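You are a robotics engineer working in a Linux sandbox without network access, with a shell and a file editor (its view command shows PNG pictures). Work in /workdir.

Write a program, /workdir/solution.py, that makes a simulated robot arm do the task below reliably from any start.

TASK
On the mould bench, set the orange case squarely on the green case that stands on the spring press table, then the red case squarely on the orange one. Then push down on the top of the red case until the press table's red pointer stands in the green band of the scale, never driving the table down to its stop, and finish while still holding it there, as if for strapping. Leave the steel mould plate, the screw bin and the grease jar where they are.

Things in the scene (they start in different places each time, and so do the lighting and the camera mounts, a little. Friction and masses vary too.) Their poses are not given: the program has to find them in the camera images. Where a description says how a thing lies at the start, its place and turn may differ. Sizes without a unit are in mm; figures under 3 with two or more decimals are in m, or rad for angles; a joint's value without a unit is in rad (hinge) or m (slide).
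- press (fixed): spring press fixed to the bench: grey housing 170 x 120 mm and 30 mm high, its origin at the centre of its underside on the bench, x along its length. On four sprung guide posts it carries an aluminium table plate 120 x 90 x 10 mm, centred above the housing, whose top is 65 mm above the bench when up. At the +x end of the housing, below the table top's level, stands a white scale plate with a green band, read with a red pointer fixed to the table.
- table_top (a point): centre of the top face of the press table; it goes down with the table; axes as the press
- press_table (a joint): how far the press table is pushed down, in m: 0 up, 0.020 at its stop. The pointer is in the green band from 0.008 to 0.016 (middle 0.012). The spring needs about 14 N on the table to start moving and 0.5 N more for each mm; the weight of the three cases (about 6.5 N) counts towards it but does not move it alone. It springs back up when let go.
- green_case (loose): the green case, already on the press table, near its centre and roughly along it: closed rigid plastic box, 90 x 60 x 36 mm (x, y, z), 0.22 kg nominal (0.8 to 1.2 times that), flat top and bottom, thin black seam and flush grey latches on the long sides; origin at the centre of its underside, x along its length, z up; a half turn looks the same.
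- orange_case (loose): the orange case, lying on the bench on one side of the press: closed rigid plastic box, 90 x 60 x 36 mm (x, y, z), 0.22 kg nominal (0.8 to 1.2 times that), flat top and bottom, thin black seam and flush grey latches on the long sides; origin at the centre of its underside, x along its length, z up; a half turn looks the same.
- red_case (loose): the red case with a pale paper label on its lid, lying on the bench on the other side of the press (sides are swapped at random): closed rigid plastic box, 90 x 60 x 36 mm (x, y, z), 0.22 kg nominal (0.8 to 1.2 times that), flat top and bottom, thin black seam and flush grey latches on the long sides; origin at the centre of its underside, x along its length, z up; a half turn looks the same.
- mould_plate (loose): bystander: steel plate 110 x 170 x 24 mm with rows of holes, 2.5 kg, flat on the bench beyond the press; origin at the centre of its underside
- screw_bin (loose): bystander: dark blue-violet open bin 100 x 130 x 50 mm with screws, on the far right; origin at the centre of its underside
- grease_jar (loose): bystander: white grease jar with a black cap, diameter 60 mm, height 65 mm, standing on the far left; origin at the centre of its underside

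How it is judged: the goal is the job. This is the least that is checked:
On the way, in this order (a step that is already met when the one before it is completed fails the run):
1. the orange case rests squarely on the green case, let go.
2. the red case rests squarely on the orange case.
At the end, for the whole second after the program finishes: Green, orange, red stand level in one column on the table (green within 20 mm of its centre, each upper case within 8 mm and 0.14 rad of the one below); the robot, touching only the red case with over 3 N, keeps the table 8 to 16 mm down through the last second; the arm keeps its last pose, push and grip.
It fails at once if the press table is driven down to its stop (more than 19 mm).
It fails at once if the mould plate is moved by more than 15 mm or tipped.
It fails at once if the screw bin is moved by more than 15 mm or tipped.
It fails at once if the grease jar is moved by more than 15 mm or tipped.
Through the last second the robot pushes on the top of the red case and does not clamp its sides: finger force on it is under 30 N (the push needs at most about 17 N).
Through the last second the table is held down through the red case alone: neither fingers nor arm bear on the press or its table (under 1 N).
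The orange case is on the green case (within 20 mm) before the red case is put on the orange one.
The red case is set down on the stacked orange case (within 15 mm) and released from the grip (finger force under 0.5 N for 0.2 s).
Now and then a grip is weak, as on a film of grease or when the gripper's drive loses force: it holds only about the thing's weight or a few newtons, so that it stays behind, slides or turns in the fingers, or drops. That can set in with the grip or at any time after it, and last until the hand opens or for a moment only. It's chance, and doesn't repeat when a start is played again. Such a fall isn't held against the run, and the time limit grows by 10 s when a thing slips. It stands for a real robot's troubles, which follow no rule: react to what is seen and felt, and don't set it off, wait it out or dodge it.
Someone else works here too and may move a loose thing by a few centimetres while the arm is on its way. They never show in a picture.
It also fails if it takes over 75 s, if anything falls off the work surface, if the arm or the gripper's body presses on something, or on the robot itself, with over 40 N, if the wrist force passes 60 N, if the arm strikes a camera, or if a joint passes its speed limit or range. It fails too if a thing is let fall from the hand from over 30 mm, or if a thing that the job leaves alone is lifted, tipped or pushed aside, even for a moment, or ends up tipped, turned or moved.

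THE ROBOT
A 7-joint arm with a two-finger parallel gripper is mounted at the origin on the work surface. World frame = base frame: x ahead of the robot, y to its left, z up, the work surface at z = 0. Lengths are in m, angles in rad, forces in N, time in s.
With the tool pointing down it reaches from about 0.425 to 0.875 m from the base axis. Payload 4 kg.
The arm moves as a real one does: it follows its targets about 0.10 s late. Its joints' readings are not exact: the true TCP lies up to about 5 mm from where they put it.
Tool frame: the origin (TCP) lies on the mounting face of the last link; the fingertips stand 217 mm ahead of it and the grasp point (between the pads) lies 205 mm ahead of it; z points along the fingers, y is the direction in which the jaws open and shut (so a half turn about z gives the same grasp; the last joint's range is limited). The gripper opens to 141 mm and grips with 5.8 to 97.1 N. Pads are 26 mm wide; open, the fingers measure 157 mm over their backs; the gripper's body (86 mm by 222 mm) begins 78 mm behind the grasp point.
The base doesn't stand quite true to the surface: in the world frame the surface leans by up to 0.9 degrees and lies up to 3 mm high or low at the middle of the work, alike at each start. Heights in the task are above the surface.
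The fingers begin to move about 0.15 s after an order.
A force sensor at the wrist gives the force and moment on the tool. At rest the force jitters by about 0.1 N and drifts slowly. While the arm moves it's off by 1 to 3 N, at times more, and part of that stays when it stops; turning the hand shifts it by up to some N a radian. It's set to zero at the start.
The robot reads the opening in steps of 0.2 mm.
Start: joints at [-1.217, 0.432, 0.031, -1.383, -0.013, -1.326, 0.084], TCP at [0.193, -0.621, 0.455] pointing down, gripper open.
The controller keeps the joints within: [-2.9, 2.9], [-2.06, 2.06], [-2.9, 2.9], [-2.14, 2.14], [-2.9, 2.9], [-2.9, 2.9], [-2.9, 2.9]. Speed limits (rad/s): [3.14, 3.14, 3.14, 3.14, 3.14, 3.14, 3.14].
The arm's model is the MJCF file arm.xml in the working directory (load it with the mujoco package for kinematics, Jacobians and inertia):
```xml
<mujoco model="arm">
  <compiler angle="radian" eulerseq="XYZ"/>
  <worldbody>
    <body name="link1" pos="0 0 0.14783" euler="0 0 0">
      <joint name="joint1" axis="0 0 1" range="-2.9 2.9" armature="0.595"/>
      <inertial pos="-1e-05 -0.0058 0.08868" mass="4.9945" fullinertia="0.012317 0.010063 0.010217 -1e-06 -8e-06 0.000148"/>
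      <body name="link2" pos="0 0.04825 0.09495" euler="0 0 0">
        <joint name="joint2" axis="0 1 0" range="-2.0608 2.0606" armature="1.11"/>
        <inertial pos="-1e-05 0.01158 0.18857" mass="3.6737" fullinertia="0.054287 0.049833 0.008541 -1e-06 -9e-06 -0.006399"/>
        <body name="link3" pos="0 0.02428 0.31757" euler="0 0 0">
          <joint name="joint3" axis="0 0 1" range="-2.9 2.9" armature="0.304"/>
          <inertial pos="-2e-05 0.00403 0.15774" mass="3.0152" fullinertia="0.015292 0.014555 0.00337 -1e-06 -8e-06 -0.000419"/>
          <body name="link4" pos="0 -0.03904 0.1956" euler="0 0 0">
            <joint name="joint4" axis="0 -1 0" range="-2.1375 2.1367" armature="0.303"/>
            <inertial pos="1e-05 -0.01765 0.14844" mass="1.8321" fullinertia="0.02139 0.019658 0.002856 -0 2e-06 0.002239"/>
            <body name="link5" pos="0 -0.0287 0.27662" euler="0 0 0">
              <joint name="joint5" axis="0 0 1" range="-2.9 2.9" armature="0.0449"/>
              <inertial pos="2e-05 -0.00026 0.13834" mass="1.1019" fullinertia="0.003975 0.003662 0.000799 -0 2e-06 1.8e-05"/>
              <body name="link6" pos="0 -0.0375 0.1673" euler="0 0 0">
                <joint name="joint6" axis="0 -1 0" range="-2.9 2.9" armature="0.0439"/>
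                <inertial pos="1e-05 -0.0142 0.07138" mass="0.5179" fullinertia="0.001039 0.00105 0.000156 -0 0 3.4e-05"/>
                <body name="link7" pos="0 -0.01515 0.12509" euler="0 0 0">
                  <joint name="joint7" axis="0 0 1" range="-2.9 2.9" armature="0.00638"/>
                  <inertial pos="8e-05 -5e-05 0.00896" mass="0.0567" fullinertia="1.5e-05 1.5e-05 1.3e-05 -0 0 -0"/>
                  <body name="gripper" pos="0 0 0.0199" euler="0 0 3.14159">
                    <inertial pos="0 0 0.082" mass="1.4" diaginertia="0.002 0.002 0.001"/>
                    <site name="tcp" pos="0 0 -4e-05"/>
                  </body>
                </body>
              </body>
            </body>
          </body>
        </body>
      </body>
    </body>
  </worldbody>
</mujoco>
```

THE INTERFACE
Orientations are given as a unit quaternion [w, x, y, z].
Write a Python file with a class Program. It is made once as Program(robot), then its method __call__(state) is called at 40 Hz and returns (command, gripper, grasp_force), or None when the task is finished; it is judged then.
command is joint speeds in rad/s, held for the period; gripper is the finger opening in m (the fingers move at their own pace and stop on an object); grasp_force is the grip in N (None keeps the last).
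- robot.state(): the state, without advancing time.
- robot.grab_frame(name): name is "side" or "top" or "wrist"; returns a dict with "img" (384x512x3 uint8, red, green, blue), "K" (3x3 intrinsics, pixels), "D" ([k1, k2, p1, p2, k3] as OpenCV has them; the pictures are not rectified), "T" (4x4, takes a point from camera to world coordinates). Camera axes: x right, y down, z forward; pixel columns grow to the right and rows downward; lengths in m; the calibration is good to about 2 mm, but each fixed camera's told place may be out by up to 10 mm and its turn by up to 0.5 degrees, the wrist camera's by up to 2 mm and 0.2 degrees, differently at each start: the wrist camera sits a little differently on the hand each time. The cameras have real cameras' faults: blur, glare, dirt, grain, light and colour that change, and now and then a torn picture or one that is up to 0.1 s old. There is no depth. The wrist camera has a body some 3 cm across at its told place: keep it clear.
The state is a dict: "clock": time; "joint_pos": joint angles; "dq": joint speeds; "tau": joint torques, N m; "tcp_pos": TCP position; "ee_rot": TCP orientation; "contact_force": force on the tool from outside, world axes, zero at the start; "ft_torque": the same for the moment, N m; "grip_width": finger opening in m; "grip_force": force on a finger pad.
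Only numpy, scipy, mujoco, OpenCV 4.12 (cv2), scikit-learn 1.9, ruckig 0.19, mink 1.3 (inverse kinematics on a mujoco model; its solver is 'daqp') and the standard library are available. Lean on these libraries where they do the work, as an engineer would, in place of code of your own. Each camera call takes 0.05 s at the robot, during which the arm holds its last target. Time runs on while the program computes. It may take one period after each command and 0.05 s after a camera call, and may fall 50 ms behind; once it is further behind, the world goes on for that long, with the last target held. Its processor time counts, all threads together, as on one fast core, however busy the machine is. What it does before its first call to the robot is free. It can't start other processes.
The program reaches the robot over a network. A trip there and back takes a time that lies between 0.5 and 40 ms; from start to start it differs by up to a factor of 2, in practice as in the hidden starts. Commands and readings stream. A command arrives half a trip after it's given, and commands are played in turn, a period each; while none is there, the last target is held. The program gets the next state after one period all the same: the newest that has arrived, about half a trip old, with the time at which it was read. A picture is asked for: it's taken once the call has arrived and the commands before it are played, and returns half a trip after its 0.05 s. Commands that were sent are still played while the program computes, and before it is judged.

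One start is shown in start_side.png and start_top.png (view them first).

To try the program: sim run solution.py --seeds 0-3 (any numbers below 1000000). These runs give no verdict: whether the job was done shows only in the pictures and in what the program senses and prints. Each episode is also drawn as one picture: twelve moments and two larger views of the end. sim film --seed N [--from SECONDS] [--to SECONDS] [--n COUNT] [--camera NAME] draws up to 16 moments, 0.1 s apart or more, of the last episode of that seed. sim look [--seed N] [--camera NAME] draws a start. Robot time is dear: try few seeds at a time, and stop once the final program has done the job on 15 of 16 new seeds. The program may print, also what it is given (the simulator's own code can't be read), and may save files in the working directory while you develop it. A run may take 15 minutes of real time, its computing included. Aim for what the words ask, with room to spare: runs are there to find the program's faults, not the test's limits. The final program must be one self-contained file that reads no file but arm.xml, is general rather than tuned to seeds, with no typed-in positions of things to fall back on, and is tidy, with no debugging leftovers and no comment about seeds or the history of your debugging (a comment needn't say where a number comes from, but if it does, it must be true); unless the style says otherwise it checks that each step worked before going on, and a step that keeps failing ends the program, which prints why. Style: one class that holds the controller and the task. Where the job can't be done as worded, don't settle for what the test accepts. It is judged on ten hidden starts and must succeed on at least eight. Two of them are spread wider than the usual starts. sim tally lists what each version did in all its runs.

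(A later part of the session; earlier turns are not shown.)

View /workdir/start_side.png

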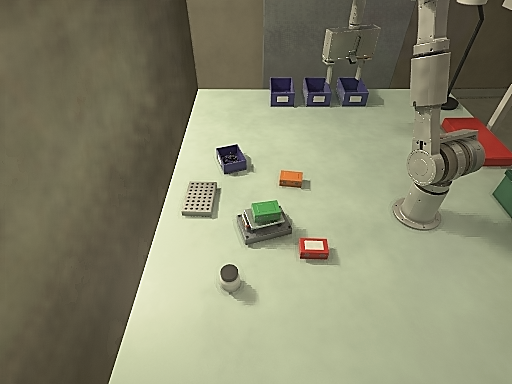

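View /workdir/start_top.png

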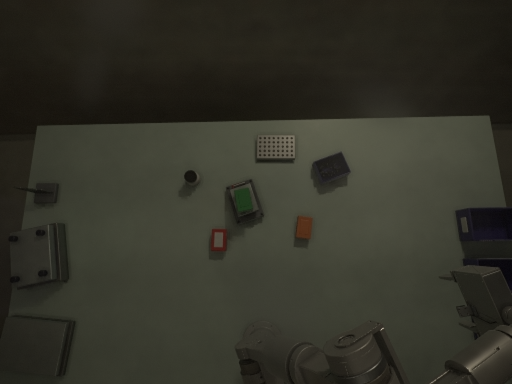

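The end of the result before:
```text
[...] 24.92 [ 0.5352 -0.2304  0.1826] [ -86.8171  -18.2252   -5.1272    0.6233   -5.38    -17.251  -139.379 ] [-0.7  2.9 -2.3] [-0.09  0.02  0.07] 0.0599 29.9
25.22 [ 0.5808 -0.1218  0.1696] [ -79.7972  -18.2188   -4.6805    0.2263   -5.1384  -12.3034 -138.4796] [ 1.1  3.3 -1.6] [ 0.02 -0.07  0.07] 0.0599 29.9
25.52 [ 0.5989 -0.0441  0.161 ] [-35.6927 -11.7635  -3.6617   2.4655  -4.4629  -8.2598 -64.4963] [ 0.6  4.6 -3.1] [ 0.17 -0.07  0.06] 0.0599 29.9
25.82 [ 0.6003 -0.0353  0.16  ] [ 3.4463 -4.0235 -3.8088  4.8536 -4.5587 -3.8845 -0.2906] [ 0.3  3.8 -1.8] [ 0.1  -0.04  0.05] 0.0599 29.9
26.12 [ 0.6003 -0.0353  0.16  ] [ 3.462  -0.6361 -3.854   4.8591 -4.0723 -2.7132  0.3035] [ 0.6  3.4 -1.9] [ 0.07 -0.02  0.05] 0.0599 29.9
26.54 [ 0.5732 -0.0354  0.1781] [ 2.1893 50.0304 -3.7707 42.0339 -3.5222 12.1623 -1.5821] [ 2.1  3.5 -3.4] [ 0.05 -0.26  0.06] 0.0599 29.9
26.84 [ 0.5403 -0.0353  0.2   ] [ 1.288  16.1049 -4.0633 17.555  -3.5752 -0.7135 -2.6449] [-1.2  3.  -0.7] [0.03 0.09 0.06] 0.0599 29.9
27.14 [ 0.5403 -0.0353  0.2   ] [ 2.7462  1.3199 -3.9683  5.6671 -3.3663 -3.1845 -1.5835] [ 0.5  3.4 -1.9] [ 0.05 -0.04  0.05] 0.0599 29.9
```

View /workdir/m1.png

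View /workdir/m2.png

View /workdir/m3.png

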